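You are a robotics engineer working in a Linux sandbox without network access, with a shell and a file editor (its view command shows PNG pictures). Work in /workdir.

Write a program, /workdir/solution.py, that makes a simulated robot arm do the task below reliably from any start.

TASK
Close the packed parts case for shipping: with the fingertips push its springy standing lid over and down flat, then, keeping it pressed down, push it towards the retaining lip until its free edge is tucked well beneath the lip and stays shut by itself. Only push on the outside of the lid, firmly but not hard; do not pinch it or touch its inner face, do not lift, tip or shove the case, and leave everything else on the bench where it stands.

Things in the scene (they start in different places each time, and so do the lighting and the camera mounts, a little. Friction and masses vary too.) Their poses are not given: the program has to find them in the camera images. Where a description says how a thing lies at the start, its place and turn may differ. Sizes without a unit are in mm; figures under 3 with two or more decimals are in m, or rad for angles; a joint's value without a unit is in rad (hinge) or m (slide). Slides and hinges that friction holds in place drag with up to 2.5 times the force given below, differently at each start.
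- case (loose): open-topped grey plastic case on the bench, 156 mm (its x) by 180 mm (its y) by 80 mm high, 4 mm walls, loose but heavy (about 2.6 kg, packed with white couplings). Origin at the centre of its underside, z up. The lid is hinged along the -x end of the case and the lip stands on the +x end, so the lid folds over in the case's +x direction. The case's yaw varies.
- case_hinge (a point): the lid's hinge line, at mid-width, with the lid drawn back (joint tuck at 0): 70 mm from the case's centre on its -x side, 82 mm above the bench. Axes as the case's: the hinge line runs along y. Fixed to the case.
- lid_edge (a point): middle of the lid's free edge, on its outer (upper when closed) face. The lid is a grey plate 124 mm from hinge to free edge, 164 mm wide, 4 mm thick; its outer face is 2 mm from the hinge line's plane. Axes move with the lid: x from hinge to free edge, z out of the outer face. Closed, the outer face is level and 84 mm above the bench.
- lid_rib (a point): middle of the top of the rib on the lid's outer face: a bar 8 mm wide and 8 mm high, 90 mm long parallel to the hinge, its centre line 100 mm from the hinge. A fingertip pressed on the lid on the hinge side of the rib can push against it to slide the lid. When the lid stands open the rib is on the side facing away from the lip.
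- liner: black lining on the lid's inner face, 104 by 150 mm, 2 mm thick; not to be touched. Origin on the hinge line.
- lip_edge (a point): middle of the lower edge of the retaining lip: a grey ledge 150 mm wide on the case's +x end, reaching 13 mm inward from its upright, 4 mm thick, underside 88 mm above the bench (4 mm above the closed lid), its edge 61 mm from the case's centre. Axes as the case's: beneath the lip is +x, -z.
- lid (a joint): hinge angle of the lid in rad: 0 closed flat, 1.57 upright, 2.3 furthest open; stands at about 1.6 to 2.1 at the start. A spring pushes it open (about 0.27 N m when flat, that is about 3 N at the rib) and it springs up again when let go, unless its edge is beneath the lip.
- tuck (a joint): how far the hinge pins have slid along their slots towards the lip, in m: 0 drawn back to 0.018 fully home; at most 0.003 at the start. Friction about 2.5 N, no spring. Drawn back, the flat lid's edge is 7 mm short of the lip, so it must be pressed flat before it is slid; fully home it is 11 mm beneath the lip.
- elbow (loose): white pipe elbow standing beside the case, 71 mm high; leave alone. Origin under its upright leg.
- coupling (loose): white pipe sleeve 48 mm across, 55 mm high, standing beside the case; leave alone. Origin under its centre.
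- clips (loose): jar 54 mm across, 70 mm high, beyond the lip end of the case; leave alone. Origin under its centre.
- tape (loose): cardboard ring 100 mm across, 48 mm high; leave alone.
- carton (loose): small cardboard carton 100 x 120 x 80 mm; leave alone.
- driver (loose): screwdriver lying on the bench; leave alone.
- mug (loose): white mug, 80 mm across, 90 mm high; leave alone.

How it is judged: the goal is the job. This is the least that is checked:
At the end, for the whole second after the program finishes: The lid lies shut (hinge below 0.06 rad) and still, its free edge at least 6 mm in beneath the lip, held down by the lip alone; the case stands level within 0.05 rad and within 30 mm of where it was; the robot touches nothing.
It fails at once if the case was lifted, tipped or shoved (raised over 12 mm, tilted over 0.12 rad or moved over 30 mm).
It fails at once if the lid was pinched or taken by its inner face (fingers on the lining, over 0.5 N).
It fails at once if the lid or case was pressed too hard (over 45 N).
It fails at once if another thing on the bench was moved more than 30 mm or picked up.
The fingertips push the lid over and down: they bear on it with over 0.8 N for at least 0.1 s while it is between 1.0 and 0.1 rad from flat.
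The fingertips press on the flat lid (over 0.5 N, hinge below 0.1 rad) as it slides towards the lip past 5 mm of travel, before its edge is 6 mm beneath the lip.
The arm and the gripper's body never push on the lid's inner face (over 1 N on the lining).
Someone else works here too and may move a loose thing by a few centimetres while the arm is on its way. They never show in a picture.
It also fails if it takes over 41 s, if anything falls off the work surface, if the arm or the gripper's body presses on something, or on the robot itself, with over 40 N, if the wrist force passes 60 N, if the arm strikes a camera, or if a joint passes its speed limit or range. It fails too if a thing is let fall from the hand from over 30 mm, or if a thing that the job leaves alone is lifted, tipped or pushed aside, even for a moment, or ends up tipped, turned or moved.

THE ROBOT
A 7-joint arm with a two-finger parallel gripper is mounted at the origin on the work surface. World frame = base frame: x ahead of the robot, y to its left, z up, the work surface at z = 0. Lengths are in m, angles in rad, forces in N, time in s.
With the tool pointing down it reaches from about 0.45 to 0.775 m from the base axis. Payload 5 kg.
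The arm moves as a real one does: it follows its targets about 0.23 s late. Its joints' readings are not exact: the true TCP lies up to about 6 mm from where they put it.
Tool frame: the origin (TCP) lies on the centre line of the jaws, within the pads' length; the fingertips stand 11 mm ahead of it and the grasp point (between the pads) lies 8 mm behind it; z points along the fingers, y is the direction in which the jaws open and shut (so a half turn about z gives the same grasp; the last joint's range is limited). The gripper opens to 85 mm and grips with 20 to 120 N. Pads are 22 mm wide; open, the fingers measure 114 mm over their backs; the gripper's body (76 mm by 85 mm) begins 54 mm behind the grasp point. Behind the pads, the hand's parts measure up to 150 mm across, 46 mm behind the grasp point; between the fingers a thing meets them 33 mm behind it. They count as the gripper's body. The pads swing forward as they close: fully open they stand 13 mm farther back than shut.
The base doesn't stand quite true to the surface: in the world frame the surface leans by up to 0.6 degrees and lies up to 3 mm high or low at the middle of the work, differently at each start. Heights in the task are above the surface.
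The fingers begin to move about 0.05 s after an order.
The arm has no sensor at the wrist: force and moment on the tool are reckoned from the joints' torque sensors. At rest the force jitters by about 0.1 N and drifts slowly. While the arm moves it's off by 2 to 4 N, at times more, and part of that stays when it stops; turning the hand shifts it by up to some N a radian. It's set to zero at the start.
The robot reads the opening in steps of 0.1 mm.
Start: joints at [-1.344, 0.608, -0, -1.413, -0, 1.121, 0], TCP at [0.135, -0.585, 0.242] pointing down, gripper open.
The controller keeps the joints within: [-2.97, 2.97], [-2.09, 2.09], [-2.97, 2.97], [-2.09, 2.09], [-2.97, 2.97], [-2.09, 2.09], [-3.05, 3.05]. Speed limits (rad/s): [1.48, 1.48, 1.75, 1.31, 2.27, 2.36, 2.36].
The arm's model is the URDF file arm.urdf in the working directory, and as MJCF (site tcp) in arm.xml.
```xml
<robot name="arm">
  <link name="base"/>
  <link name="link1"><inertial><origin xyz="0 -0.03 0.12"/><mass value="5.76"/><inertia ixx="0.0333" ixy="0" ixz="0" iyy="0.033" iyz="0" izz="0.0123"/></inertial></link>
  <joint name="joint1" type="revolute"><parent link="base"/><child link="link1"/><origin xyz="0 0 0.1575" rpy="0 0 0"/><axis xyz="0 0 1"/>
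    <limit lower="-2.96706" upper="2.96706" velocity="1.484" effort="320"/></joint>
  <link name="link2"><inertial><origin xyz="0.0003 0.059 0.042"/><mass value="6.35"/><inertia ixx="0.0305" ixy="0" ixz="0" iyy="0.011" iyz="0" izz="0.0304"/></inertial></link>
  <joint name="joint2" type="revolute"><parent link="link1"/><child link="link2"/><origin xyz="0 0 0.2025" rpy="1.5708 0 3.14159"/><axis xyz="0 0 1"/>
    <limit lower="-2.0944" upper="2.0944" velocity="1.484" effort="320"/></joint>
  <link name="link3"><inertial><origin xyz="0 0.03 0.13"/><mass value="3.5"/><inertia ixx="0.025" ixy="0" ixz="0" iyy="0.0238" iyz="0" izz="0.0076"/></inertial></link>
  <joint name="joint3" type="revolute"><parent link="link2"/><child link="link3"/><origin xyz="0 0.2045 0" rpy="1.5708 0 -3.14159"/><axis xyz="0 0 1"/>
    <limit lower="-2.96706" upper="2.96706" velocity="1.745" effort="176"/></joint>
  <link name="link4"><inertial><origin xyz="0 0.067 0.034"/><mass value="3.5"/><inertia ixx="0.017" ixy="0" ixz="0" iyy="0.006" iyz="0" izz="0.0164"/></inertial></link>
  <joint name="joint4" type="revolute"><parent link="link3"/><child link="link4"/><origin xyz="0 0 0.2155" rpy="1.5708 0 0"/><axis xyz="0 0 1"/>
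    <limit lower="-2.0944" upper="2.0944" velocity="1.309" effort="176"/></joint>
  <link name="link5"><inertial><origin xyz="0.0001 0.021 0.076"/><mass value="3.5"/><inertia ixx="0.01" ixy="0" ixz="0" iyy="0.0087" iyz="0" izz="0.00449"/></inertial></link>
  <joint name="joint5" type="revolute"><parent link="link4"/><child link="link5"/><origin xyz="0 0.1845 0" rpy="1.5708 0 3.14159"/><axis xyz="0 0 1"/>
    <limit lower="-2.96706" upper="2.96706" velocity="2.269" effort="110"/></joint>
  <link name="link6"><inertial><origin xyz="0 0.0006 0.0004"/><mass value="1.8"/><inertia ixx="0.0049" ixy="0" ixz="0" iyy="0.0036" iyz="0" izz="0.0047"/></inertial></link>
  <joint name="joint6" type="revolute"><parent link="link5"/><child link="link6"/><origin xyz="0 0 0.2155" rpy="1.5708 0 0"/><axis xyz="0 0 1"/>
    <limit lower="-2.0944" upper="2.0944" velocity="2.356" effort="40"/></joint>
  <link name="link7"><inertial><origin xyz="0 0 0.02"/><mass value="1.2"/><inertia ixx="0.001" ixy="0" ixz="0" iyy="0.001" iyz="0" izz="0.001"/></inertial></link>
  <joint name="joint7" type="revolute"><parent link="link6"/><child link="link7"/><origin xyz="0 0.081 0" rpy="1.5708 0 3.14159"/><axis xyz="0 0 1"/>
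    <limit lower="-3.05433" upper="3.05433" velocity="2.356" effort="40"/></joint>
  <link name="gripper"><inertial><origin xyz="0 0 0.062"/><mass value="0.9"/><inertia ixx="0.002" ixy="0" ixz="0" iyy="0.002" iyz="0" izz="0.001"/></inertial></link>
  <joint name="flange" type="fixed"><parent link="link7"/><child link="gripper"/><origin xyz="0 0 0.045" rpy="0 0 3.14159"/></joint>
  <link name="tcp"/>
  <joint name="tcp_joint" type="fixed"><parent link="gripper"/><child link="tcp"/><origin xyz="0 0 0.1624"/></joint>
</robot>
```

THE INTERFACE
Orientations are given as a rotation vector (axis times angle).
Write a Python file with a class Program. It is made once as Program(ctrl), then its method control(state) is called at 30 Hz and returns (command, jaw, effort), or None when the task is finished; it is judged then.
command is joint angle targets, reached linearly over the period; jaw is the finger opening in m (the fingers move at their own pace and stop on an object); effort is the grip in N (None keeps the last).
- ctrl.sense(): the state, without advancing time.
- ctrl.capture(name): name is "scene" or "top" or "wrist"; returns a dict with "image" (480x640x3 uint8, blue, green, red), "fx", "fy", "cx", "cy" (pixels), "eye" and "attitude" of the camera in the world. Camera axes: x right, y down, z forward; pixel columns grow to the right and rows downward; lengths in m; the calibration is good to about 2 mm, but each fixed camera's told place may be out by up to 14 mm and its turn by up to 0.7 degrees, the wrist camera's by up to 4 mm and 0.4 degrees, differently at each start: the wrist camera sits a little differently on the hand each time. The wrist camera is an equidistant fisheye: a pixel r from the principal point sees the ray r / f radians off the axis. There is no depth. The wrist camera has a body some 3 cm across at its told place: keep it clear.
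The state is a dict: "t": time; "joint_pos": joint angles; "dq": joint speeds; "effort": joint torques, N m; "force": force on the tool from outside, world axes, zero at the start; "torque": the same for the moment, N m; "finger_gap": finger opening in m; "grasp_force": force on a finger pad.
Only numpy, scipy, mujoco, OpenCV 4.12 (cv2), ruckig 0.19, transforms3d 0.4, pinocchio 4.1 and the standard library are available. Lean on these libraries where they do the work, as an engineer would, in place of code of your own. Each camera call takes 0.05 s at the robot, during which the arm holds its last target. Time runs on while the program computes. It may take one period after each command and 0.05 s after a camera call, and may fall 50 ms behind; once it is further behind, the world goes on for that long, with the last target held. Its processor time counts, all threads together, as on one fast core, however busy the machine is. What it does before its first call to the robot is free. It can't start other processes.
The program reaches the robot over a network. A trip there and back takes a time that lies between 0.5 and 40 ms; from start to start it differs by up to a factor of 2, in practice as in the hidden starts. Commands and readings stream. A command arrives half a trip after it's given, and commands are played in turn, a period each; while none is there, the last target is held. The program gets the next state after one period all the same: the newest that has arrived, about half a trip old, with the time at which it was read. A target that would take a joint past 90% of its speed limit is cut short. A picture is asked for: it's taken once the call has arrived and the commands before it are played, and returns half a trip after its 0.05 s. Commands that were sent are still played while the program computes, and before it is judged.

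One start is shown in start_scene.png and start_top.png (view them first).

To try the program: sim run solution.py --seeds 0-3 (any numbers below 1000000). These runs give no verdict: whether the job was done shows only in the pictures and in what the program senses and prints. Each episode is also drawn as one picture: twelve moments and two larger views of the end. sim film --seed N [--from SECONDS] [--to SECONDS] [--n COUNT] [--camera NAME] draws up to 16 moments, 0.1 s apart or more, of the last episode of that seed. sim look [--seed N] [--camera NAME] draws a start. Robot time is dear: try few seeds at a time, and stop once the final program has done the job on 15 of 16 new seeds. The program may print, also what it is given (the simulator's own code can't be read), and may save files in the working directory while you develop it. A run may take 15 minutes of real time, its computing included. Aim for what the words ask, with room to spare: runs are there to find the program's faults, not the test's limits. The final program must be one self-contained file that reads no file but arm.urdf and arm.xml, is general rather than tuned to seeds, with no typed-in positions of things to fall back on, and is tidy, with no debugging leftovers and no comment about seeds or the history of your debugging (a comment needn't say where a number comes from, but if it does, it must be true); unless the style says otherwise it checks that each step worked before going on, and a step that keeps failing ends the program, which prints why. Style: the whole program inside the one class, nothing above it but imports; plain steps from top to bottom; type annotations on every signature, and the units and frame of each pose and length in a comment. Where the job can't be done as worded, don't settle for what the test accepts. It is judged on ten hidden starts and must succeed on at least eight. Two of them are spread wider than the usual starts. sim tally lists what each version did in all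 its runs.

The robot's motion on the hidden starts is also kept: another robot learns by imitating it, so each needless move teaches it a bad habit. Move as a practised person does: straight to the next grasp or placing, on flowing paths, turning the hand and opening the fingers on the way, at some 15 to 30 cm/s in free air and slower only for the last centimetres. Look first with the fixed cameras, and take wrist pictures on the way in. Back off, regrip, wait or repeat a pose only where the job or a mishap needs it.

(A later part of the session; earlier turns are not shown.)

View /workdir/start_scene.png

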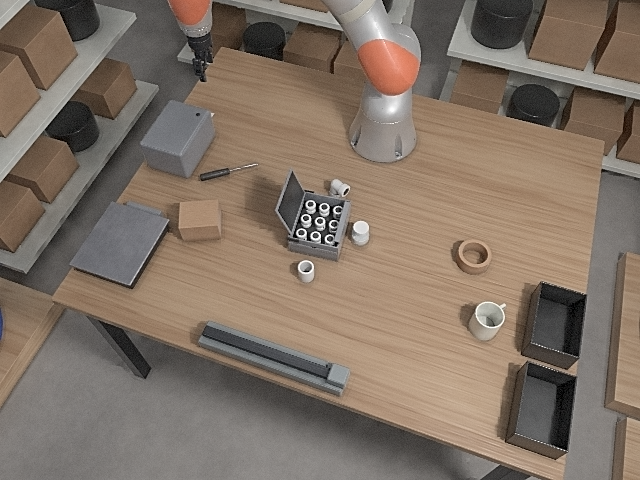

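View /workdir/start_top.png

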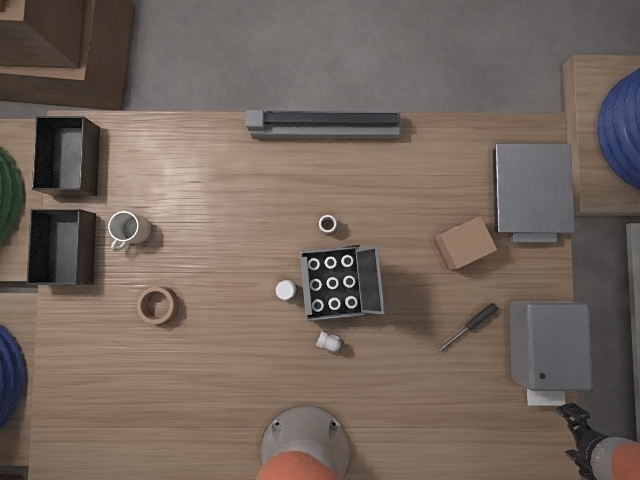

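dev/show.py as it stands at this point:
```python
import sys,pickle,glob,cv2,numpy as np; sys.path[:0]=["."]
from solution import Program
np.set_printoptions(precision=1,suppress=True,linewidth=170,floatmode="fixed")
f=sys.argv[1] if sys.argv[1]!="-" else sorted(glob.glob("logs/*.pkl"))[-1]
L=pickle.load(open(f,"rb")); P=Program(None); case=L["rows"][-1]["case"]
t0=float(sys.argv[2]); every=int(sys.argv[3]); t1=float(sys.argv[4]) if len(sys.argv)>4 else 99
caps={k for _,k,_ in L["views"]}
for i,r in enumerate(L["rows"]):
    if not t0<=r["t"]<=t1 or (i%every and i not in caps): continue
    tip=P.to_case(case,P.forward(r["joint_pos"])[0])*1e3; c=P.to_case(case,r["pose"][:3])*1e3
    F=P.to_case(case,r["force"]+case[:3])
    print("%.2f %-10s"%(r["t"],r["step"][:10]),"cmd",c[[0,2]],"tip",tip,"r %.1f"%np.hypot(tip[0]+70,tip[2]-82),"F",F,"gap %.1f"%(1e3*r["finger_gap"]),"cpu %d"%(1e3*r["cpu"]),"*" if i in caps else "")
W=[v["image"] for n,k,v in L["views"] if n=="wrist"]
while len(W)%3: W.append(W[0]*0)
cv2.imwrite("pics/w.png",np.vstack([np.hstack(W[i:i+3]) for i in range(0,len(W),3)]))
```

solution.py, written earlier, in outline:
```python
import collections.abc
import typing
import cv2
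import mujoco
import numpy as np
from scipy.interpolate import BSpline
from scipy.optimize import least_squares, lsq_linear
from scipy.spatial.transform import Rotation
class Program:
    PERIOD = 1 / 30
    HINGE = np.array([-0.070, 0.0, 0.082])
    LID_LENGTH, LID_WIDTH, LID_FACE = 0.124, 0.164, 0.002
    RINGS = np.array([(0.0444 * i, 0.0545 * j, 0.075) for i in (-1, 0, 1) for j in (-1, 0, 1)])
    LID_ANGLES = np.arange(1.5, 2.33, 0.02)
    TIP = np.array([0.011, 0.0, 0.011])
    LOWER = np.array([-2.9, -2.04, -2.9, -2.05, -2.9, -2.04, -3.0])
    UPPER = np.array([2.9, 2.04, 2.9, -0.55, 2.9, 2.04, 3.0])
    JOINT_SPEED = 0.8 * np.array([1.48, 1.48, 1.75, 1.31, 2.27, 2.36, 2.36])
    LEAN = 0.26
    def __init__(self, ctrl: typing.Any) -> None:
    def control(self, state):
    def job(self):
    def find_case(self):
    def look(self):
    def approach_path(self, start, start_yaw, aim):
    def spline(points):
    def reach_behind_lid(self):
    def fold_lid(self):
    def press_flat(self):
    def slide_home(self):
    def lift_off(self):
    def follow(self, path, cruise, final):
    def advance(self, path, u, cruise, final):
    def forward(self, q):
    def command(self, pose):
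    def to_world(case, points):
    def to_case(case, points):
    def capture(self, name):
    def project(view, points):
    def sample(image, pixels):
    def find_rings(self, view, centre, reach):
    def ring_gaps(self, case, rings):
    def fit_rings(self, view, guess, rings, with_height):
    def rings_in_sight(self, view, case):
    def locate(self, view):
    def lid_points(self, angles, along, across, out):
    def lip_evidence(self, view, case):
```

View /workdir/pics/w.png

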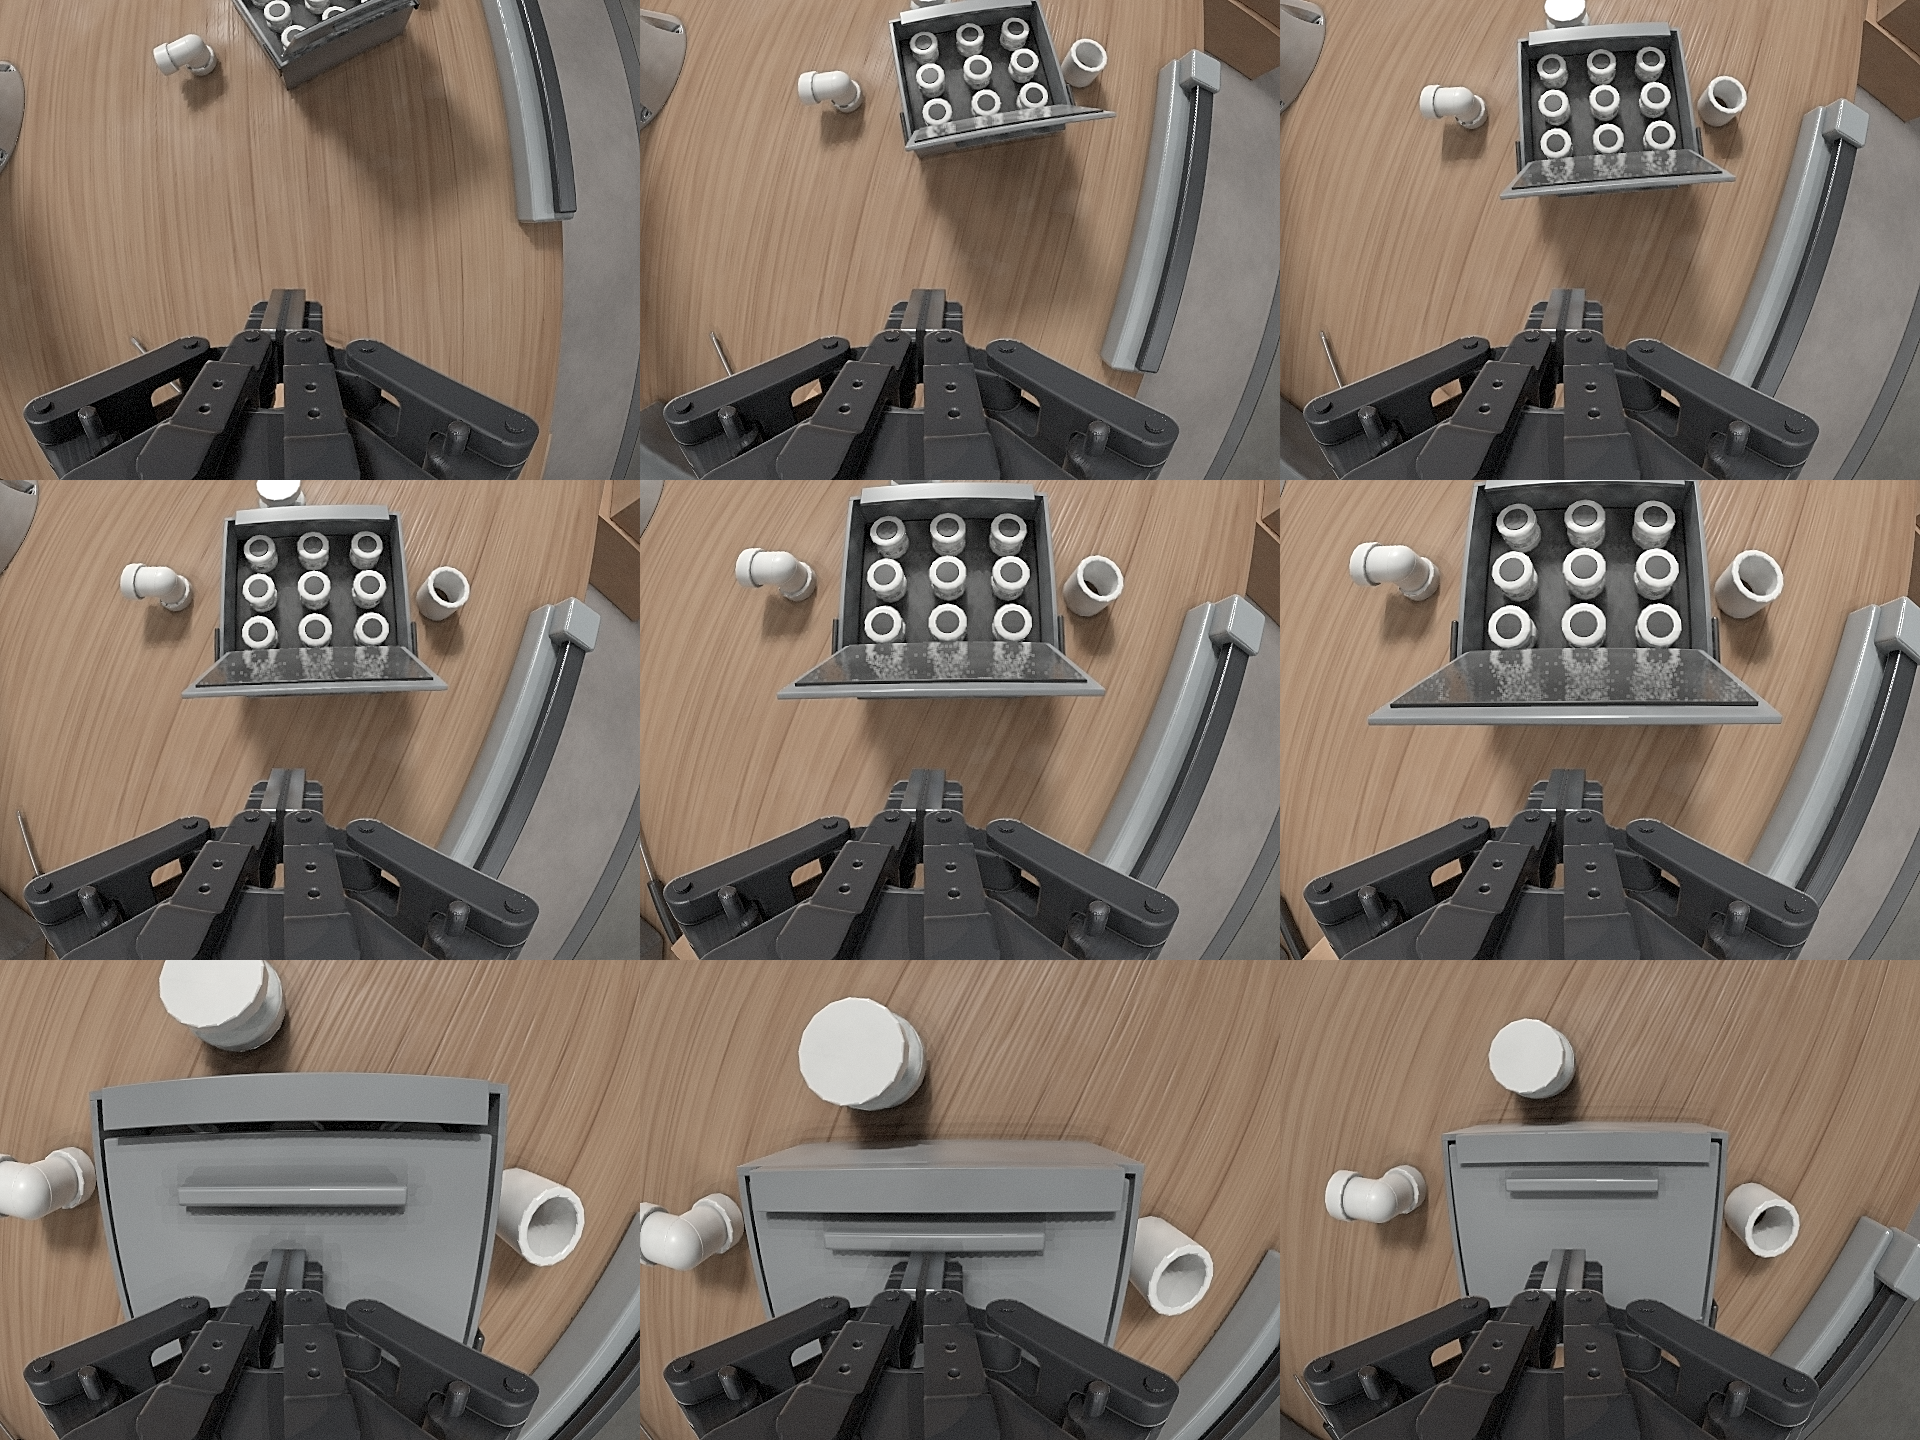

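```bash
cd /workdir; sim film --seed 1 --from 4.1 --to 5.1 --n 9 --camera wrist; ls -t pics | head -2
cat > dev/cal.py <<'E'
import sys,pickle,glob,cv2,numpy as np; sys.path[:0]=["."]
from solution import Program
from scipy.spatial.transform import Rotation as R
L=pickle.load(open(sorted(glob.glob("logs/*.pkl"))[0],"rb")); P=Program(None); case=L["rows"][-1]["case"]
W=[dict(v,axes=R.from_rotvec(v["attitude"]).as_matrix(),fisheye=True) for n,k,v in L["views"] if n=="wrist"]
t=[]
for i,z in((4,.075),(3,.099),(6,.099),(7,.099),(8,.099),(4,.099)):
    X,Y=np.meshgrid(np.arange(100,-60,-.25),np.arange(100,-100,-.3125),indexing="ij")
    im=P.sample(W[i]["image"],P.project(W[i],P.to_world(case,np.dstack([X/1e3,Y/1e3,X*0+z]))))
    for x in(78,61,44,0,-44): cv2.line(im,(0,int((100-x)*4)),(640,int((100-x)*4)),(0,255,0),1)
    for y in(-75,0,75): cv2.line(im,(int((100-y)*3.2),0),(int((100-y)*3.2),640),(0,255,0),1)
    t.append(im)
cv2.imwrite("pics/z.png",np.vstack([np.hstack(t[:3]),np.hstack(t[3:])]))
E
python3 dev/cal.py
```

View /workdir/pics/z.png

```text
picture: /workdir/pics/part_0_1.png
part_0_1.png
w.png
```

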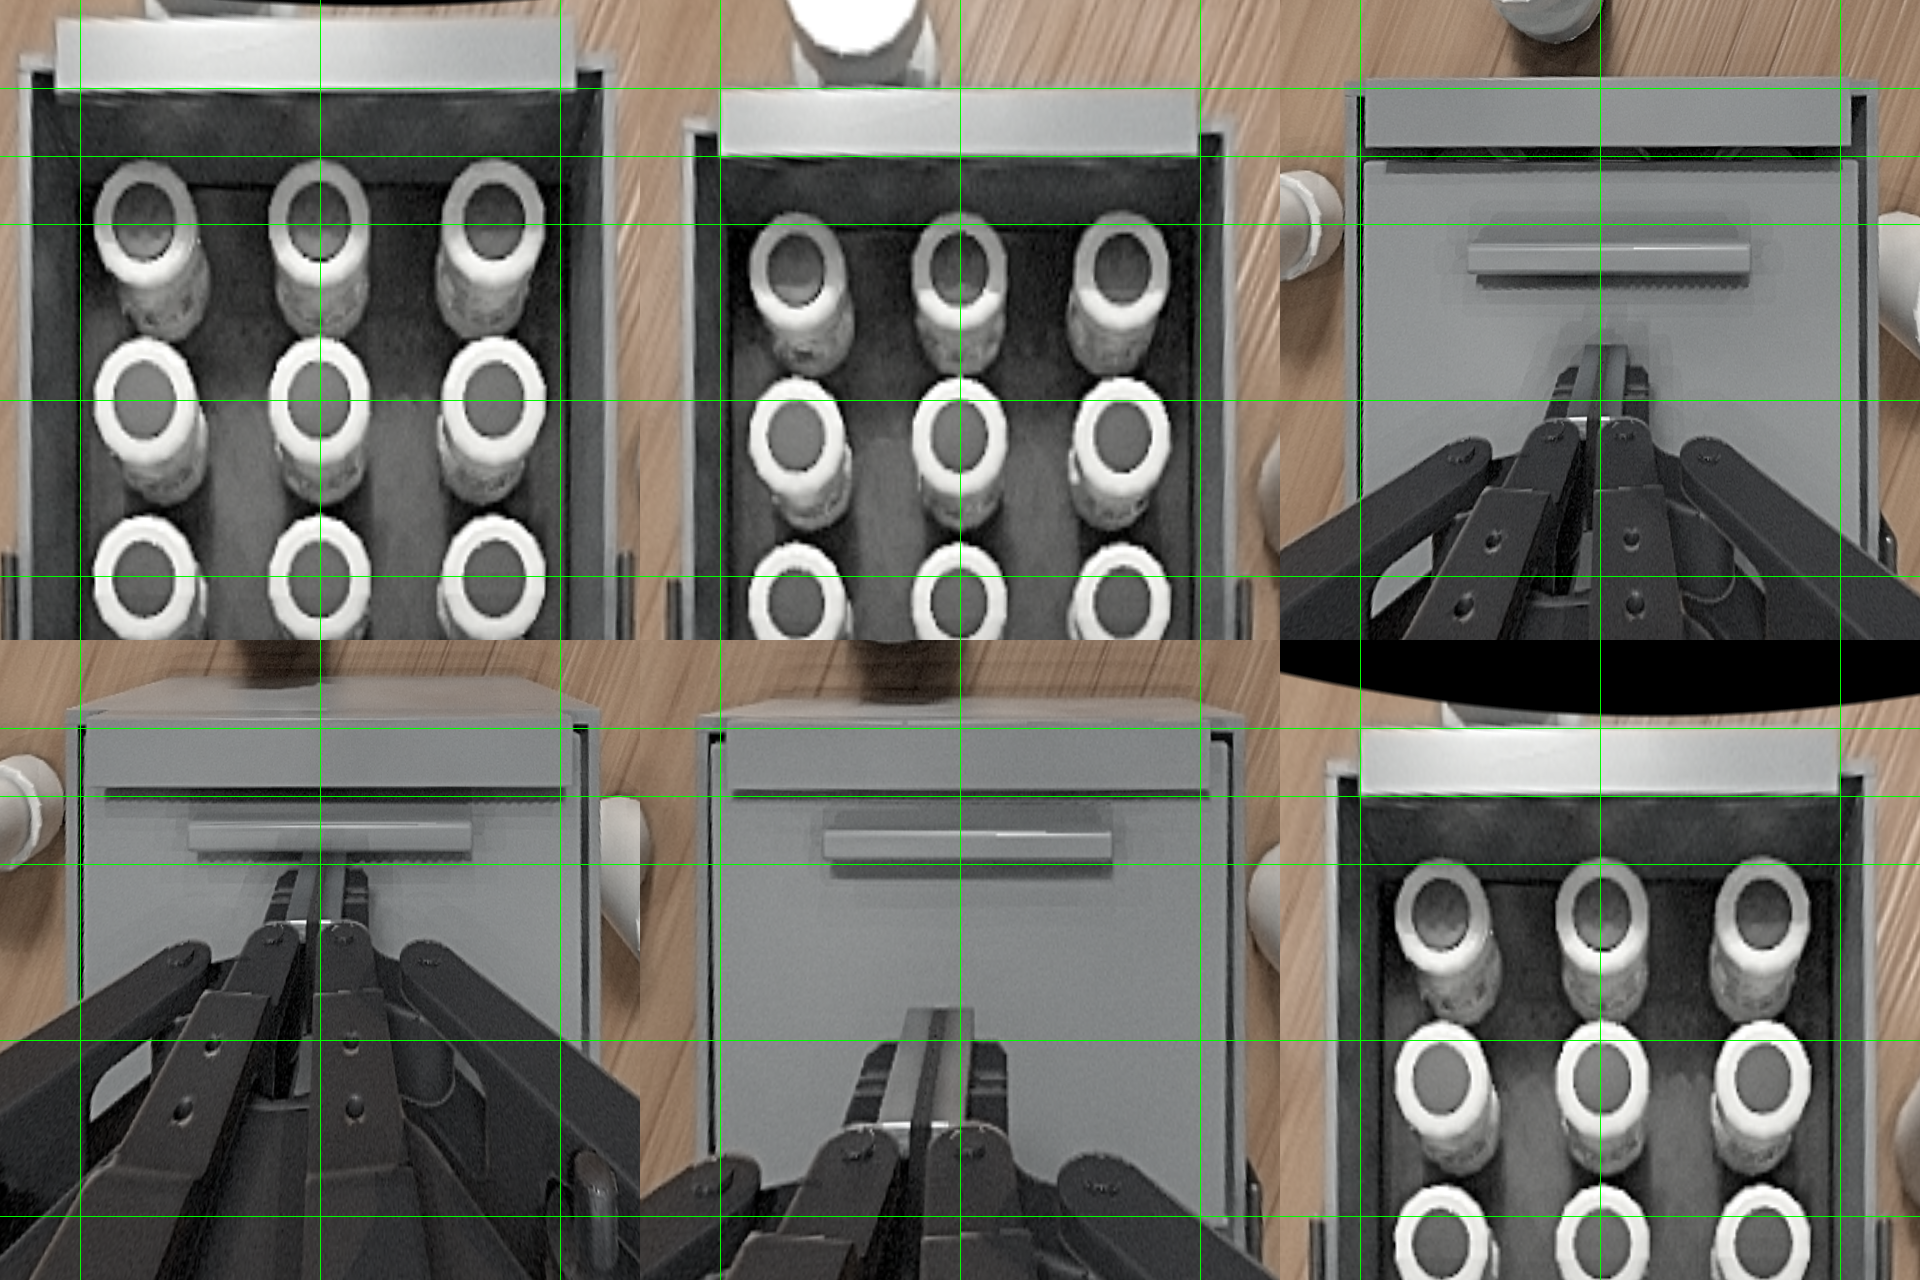

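View /workdir/pics/part_0_1.png

```bash
cd /workdir; python3 dev/show.py - 7.8 1 8.2; cat > dev/z2.py <<'E'
import sys,pickle,glob,cv2,numpy as np; sys.path[:0]=["."]
from solution import Program
from scipy.spatial.transform import Rotation as R
L=pickle.load(open(sorted(glob.glob("logs/*.pkl"))[0],"rb")); P=Program(None); case=L["rows"][-1]["case"]
W=[(k,dict(v,axes=R.from_rotvec(v["attitude"]).as_matrix(),fisheye=True)) for n,k,v in L["views"] if n=="wrist"]
t=[]
for i in(3,6,7):
    k,v=W[i]; im=cv2.resize(v["image"][150:390,210:370],None,fx=4,fy=4,interpolation=cv2.INTER_CUBIC)
    im=(255*(im/255.)**.6).astype(np.uint8)
    tip,ax=P.forward(L["rows"][k+1]["joint_pos"])
    print(i,(v["eye"]-tip)@ax,P.to_case(case,v["eye"]))
    eye=np.array([.0691,.0147,-.1314])-P.TIP
    A=np.array([[0.0001,-0.9632,-0.2688],[1,-0.0003,0.0014],[-0.0014,-0.2688,0.9632]])
    vv=dict(v,eye=eye,axes=A)
    for p in([0,-.007,0],[0,.007,0],[0,-.007,-.0375],[0,.007,-.0375]):
        u=P.project(vv,np.array(p)); print(u); cv2.circle(im,tuple(((u-[210,150]+.5)*4).astype(int)),3,(0,255,0),-1)
    t.append(im)
cv2.imwrite("pics/z.png",np.hstack(t))
E
python3 dev/z2.py
```

View /workdir/pics/z.png

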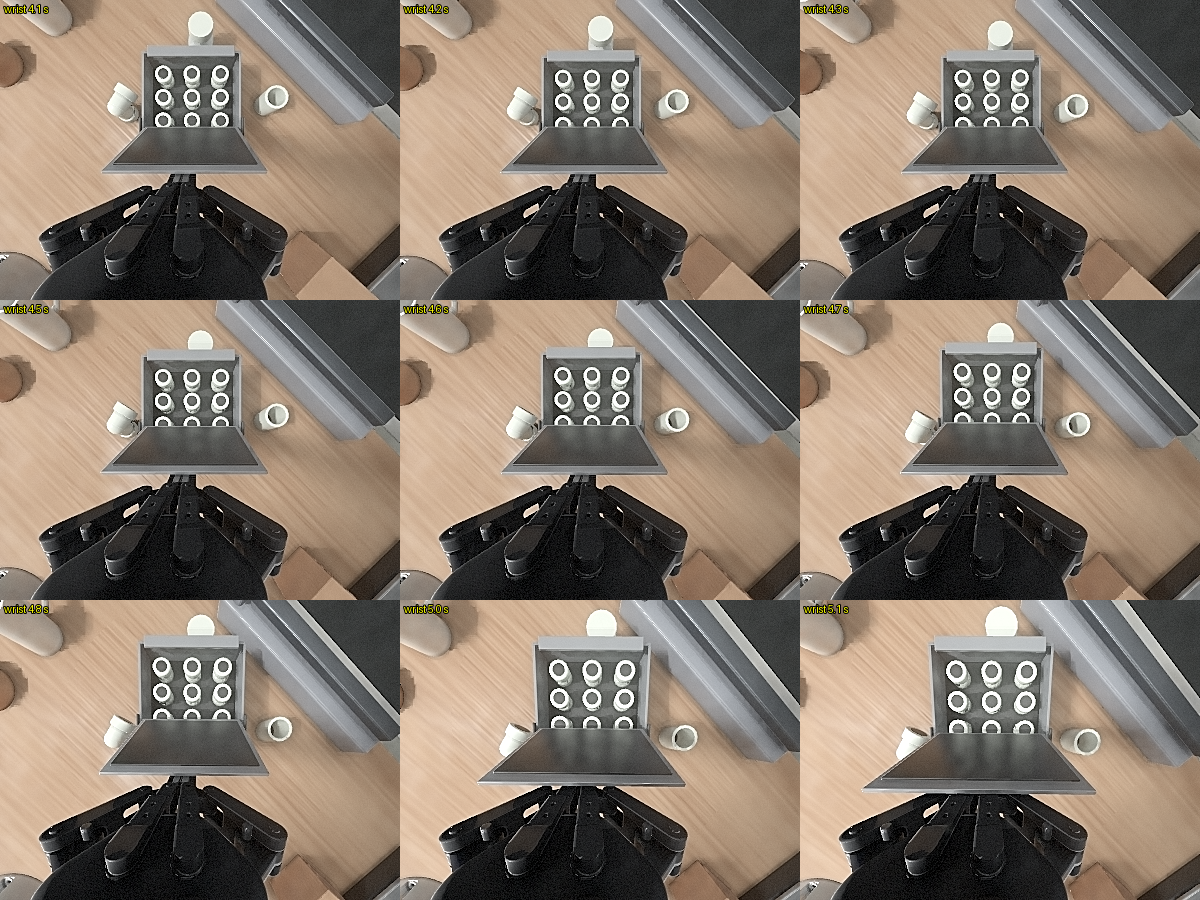

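```text
7.83 slide_home cmd [31.7 90.5] tip [27.2 -0.4 90.8] r 97.6 F [-11.8   3.2   8.8] gap 0.0 cpu 0 
7.86 slide_home cmd [32.2 90.5] tip [27.7 -0.4 90.8] r 98.1 F [-12.1   2.8   8.9] gap 0.0 cpu 0 
7.89 slide_home cmd [32.7 90.5] tip [28.2 -0.4 90.8] r 98.6 F [-11.9   2.8   8.7] gap 0.0 cpu 0 
7.92 slide_home cmd [33.2 90.5] tip [28.7 -0.4 90.8] r 99.1 F [-12.1   2.6   8.2] gap 0.0 cpu 1 
7.96 slide_home cmd [33.7 90.5] tip [29.2 -0.4 90.8] r 99.6 F [-12.0   3.1   8.3] gap 0.0 cpu 0 
7.99 slide_home cmd [34.2 90.5] tip [29.5 -0.4 90.9] r 99.9 F [-18.2   3.1   7.8] gap 0.0 cpu 0 
8.03 slide_home cmd [34.7 90.5] tip [29.9 -0.4 90.9] r 100.3 F [-17.5   3.1   7.6] gap -0.0 cpu 0 
8.06 slide_home cmd [35.2 90.4] tip [30.3 -0.4 90.9] r 100.7 F [-17.2   2.8   7.5] gap -0.0 cpu 0 
8.09 slide_home cmd [35.7 90.4] tip [30.8 -0.4 90.9] r 101.2 F [-16.8   2.7   7.5] gap -0.0 cpu 0 
8.12 slide_home cmd [36.2 90.4] tip [31.3 -0.4 90.9] r 101.7 F [-16.7   3.0   7.5] gap -0.0 cpu 1 
8.16 slide_home cmd [36.7 90.4] tip [31.8 -0.4 90.9] r 102.2 F [-16.9   3.0   7.3] gap -0.0 cpu 1 
8.19 slide_home cmd [37.2 90.4] tip [32.3 -0.4 90.9] r 102.7 F [-17.0   3.3   7.5] gap -0.0 cpu 0 
3 [ 0.05930016  0.01096032 -0.15680432] [-0.12558669 -0.00407645  0.42252211]
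[270.08048805 280.89853886]
[303.65684747 281.1321845 ]
[255.17043903 324.26081925]
[298.2592665  325.05963824]
6 [ 0.05806087  0.01474709 -0.14201733] [ 0.07186422 -0.01497705  0.23269836]
[270.08048805 280.89853886]
[303.65684747 281.1321845 ]
[255.17043903 324.26081925]
[298.2592665  325.05963824]
7 [ 0.05793804  0.01469694 -0.14239545] [ 0.10632409 -0.0149084   0.23308111]
[270.08048805 280.89853886]
[303.65684747 281.1321845 ]
[255.17043903 324.26081925]
[298.2592665  325.05963824]
```

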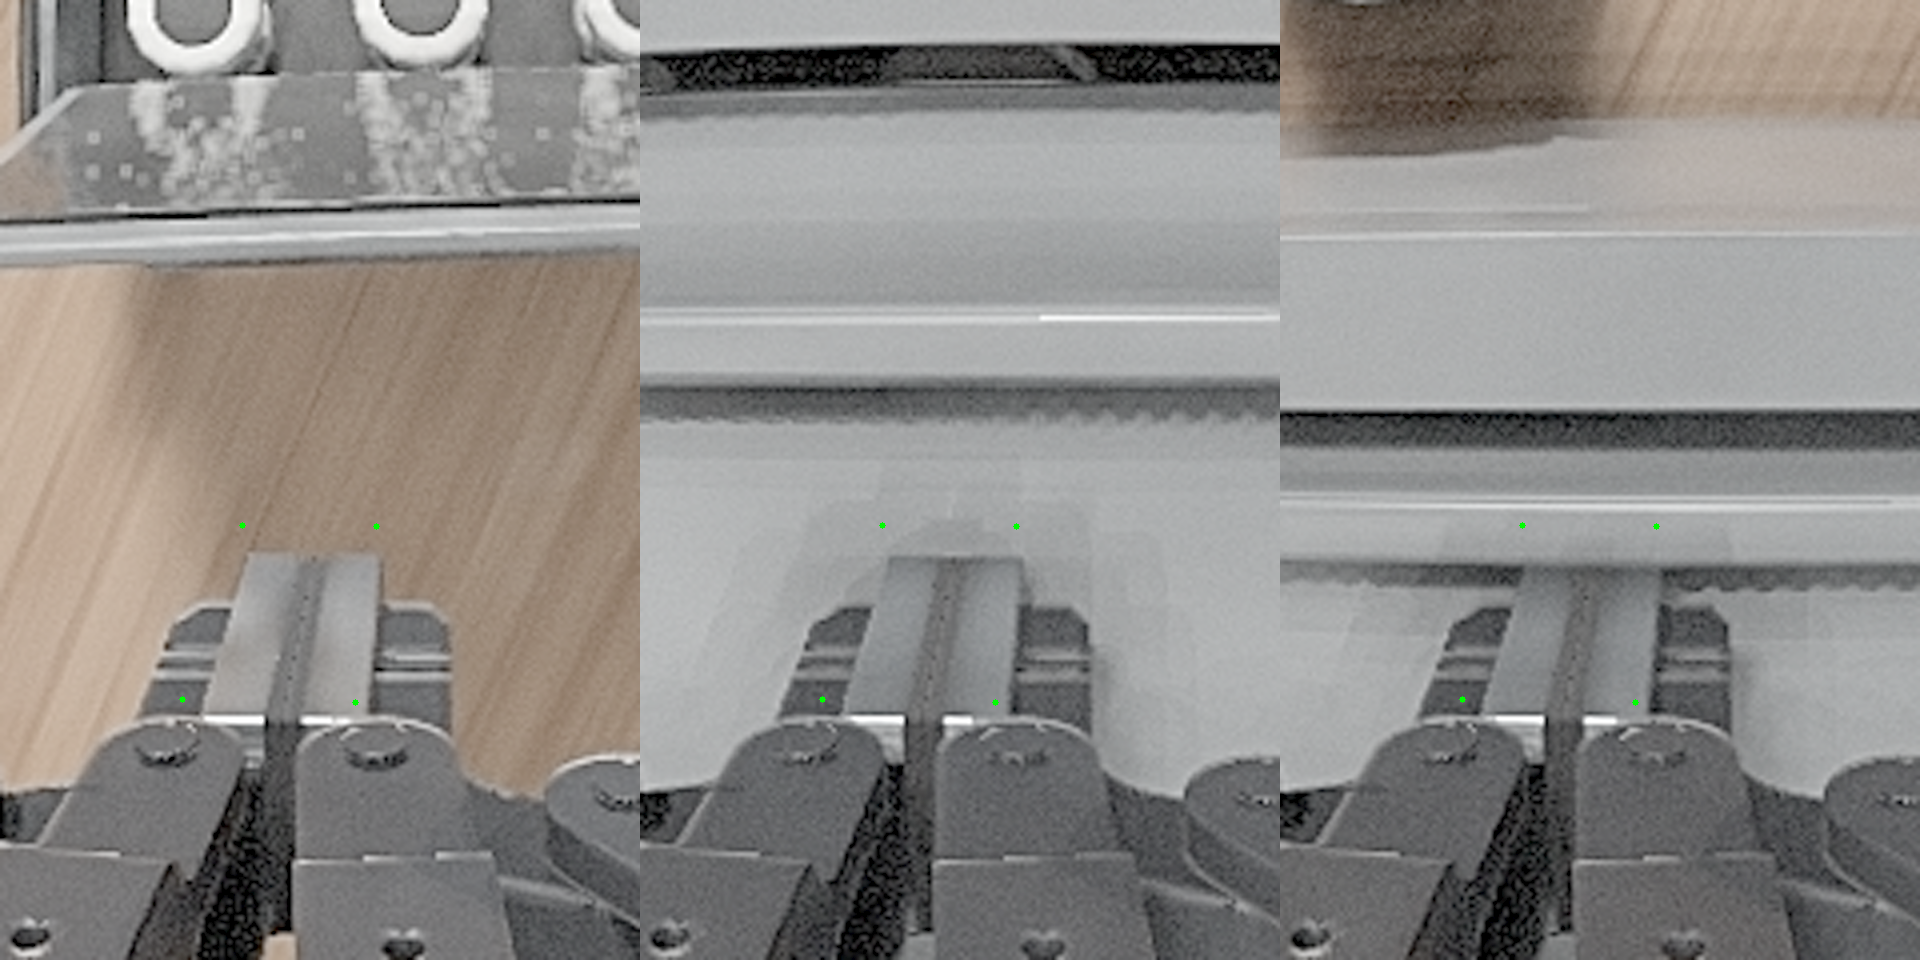

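```bash
cd /workdir; cat > dev/ident.py <<'E'
import sys,pickle,glob,numpy as np
from scipy.optimize import least_squares
from scipy.signal import lfilter
np.set_printoptions(precision=3,suppress=True,linewidth=190)
L=pickle.load(open(sorted(glob.glob("logs/*.pkl"))[0],"rb")); R=L["rows"][:-1]
t=np.array([r["t"] for r in R]); q=np.array([r["joint_pos"] for r in R]); c=np.array([r["cmd"] for r in R])
print(np.round(np.diff(t)[np.diff(t)>.04],3))
for r in R:
    if 7.8<r["t"]<8.45: print("%.2f"%r["t"],r["dq"]*100,r["effort"].round(1),r["torque"].round(2))
tc=np.r_[t[1:]-1/30,t[-1]]
T=np.arange(0,t[-1]+.1,.002)
def sim(p):
    ts=np.c_[tc,tc+1/30-1e-6].ravel(); cs=np.stack([np.r_[q[:1],c[:-1]],c],1).reshape(-1,7)
    o=[]
    for j in range(7):
        x=np.interp(T-p[0],ts,cs[:,j])-q[0,j]
        for tau in p[1:]:
            a=np.exp(-.002/abs(tau)); x=lfilter([1-a],[1,-a],x)
        o.append(np.interp(t,T,x)+q[0,j])
    return np.array(o).T
r=least_squares(lambda p:(sim(p)-q).ravel(),[.05,.1,.05]); print(r.x,np.abs(sim(r.x)-q).max(0))
E
python3 dev/ident.py
```

```text
[0.15  0.092 0.092 0.092 0.092 0.092 0.092 0.092 0.092]
7.83 [ 2.293 -1.038 -0.022 -1.995  0.09  -0.964  2.239] [  6.8 -58.8   6.5  16.8   2.5   0.5   0.4] [-2.19 -0.62  0.45]
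7.86 [ 2.325 -1.082 -0.002 -2.006 -0.01  -0.985  2.279] [  6.8 -58.5   6.5  16.5   2.6   0.6   0.4] [-2.19 -0.68  0.45]
7.89 [ 2.265 -1.039 -0.044 -1.953 -0.044 -0.92   2.256] [  6.7 -58.7   6.4  16.6   2.5   0.6   0.5] [-2.17 -0.67  0.45]
7.92 [ 2.325 -1.038 -0.016 -1.96   0.052 -0.926  2.221] [  6.8 -58.9   6.5  16.7   2.6   0.7   0.5] [-2.18 -0.73  0.46]
7.96 [ 2.228 -1.044 -0.003 -1.907  0.004 -0.897  2.206] [  6.7 -59.    6.5  16.8   2.6   0.5   0.4] [-2.2  -0.63  0.46]
7.99 [ 1.967 -0.982 -0.706 -1.776 -0.182 -1.295  2.366] [ 10.6 -58.5  10.2  15.8   4.    1.2   0.5] [-3.35 -1.16  0.47]
8.03 [ 2.012 -0.985 -0.254 -1.855 -0.352 -1.173  2.324] [ 10.4 -58.7  10.   16.    3.8   1.1   0.4] [-3.23 -1.12  0.47]
8.06 [ 2.186 -1.08   0.001 -1.981 -0.074 -0.768  2.337] [ 10.  -58.8   9.6  15.9   3.6   1.2   0.4] [-3.18 -1.14  0.46]
8.09 [ 2.323 -1.006  0.02  -2.053  0.154 -0.818  2.31 ] [  9.5 -58.9   9.3  16.    3.6   1.1   0.5] [-3.12 -1.11  0.45]
8.12 [ 2.321 -0.931 -0.058 -2.028 -0.014 -0.921  2.296] [  9.5 -58.9   9.2  16.2   3.5   1.    0.4] [-3.13 -1.07  0.46]
8.16 [ 2.21  -0.95   0.089 -1.964 -0.085 -0.851  2.328] [  9.6 -59.    9.3  16.2   3.6   1.    0.4] [-3.16 -1.09  0.46]
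8.19 [ 2.21  -0.967  0.084 -1.913 -0.228 -0.98   2.317] [  9.7 -59.    9.4  16.3   3.7   1.    0.4] [-3.23 -1.03  0.46]
8.22 [ 2.306 -0.894  0.008 -1.916 -0.168 -1.058  2.365] [  9.7 -58.9   9.4  16.5   3.6   0.8   0.5] [-3.24 -0.92  0.47]
8.26 [ 2.289 -0.929  0.008 -1.926 -0.143 -1.013  2.314] [  9.9 -58.9   9.5  16.6   3.7   0.7   0.5] [-3.27 -0.91  0.47]
8.29 [ 2.295 -0.972  0.001 -1.975  0.035 -0.924  2.32 ] [ 10.  -58.7   9.7  16.6   3.8   0.7   0.5] [-3.3  -0.84  0.48]
8.32 [ 2.283 -0.903 -0.053 -1.829  0.148 -1.023  2.197] [ 10.1 -58.5   9.8  16.6   3.8   0.6   0.5] [-3.35 -0.8   0.5 ]
8.36 [ 2.349 -0.98  -0.069 -1.96  -0.182 -1.162  2.256] [ 10.2 -58.5  10.   16.6   3.9   0.6   0.5] [-3.41 -0.83  0.51]
8.39 [ 2.295 -0.931 -0.073 -1.903  0.183 -0.872  2.373] [ 10.1 -58.6   9.8  16.7   3.9   0.4   0.4] [-3.37 -0.75  0.5 ]
8.43 [ 2.297 -0.848 -0.001 -1.861 -0.195 -0.976  2.276] [ 10.2 -58.5   9.9  16.8   3.8   0.4   0.5] [-3.41 -0.75  0.49]
[0.056 0.118 0.062] [0.    0.001 0.001 0.001 0.    0.001 0.   ]
```

```bash
cd /workdir; cat > dev/z3.py <<'E'
import sys,pickle,glob,cv2,numpy as np; sys.path[:0]=["."]
from solution import Program
from scipy.spatial.transform import Rotation as R
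P=Program(None); t=[]
for f in sorted(glob.glob("data/g_*.pkl")):
    d=pickle.load(open(f,"rb")); v=dict(d["wrist"],axes=R.from_rotvec(d["wrist"]["attitude"]).as_matrix(),fisheye=True)
    tip,ax=P.forward(d["state"]["joint_pos"]); tcp=tip-ax@P.TIP; g=d["state"]["finger_gap"]/2
    row=[]
    for s,x0 in((-1,120),(1,360)):
        im=cv2.resize(v["image"][270:370,x0:x0+80],None,fx=4,fy=4,interpolation=cv2.INTER_CUBIC)
        for p in([.011,s*g,-.002],[-.011,s*g,-.002],[.011,s*(g+.007),-.002]):
            u=P.project(v,tcp+ax@p); cv2.circle(im,tuple(((u-[x0,270]+.5)*4).astype(int)),2,(0,255,0),-1)
        row.append(im)
    t.append(np.hstack(row))
cv2.imwrite("pics/z.png",np.vstack([np.hstack(t[i:i+3]) for i in range(0,12,3)]))
E
python3 dev/z3.py
```

View /workdir/pics/z.png

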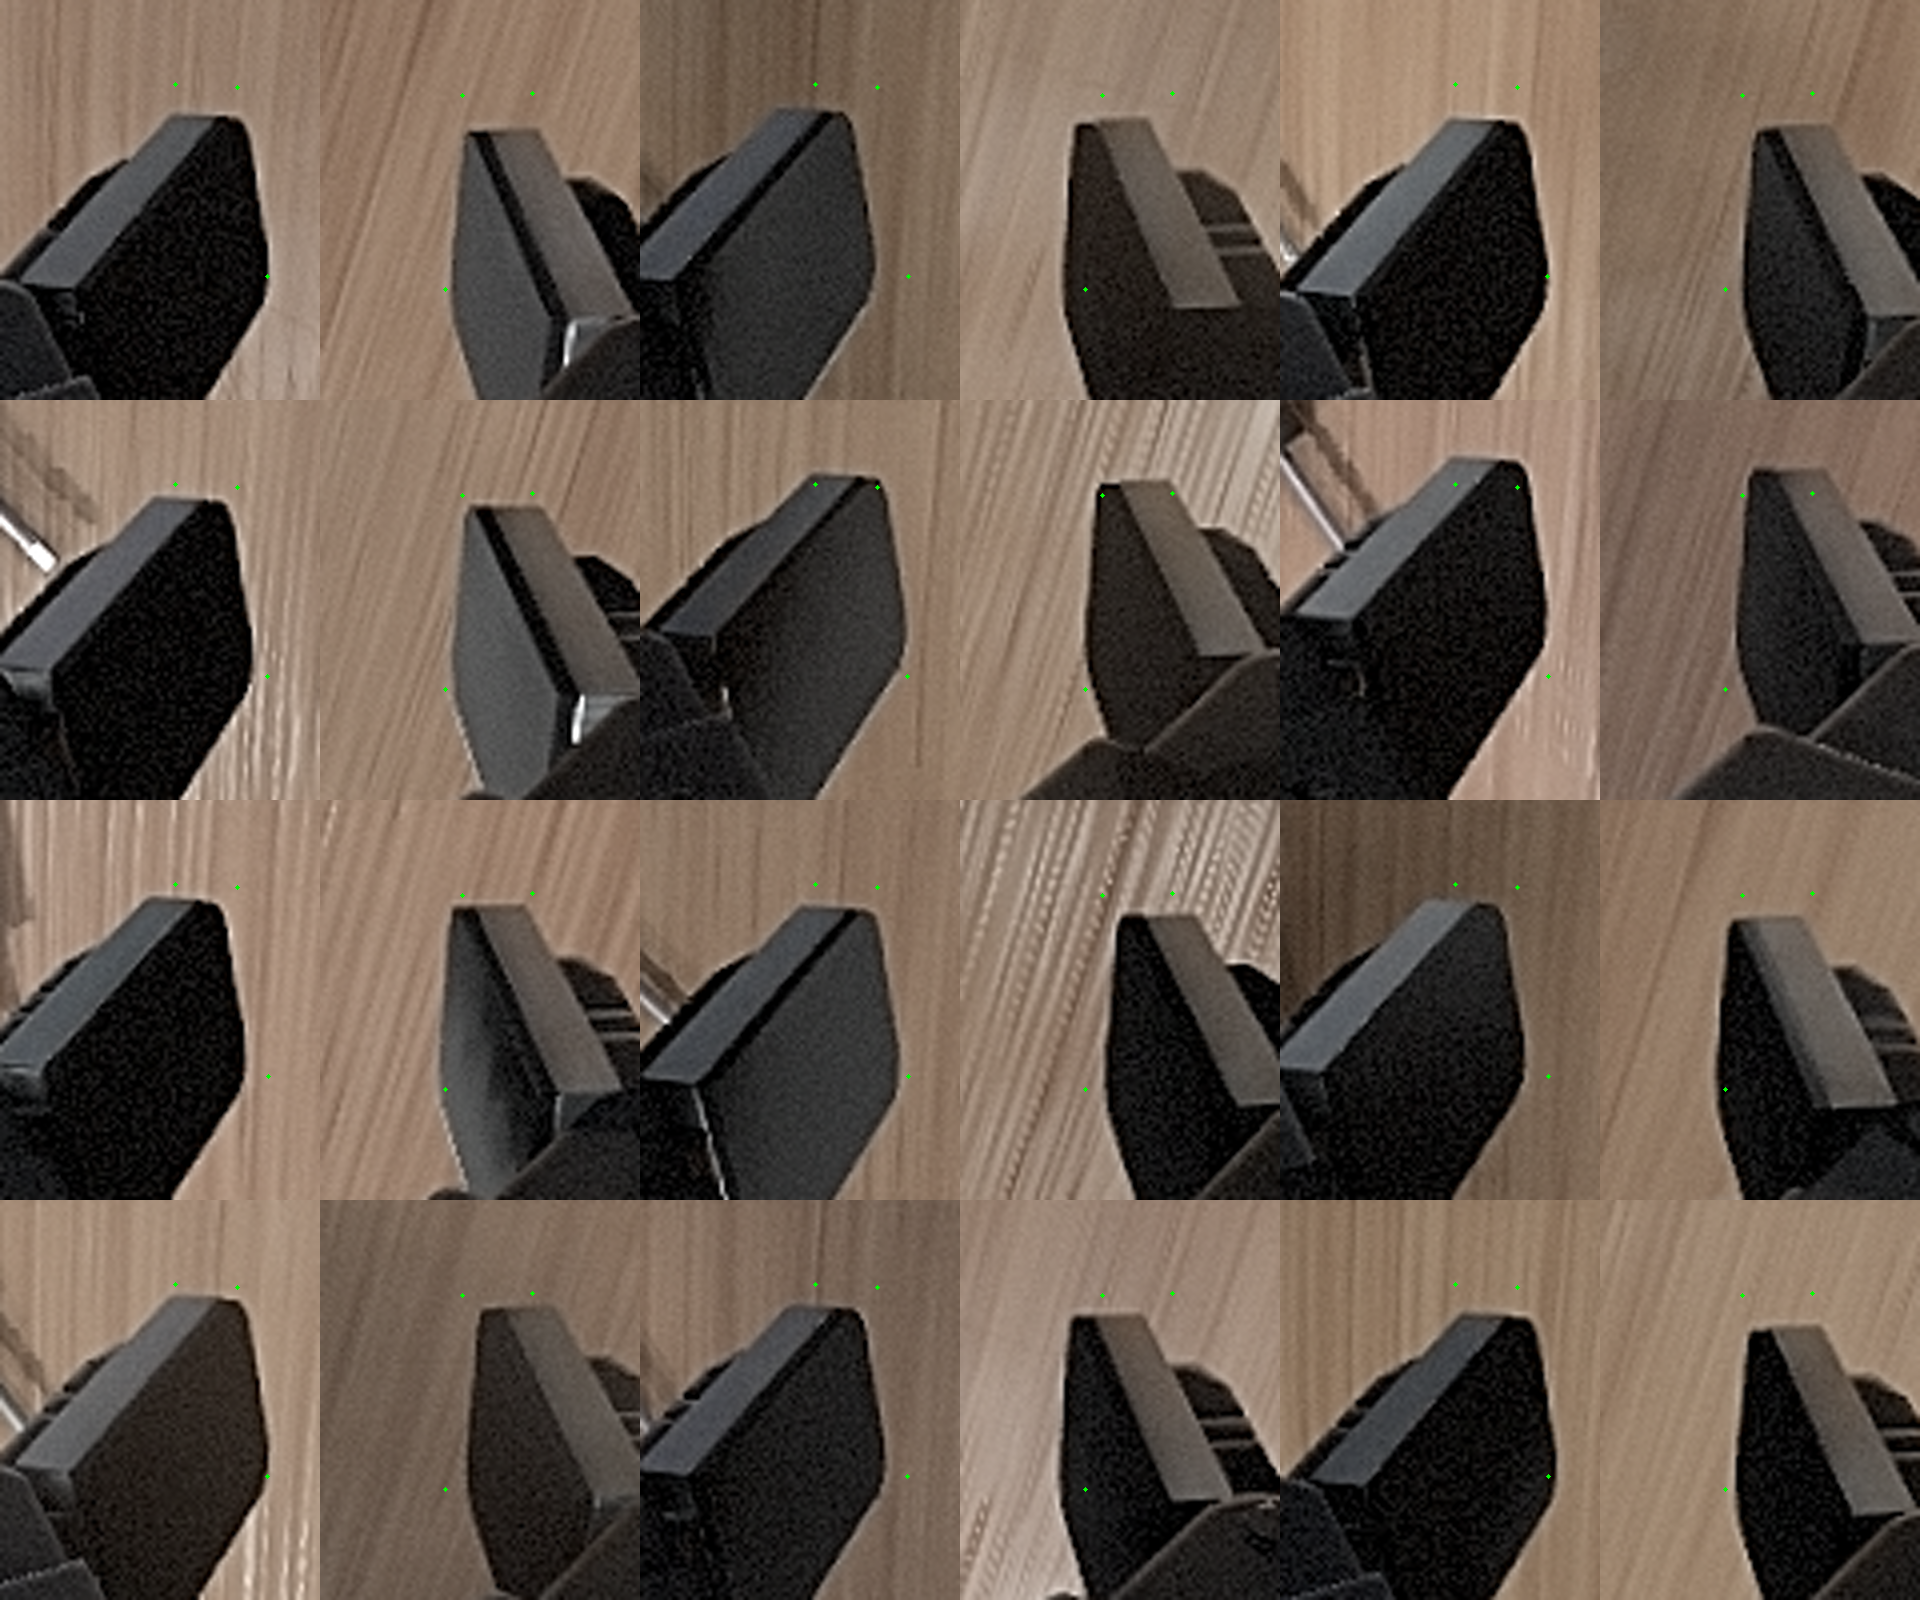

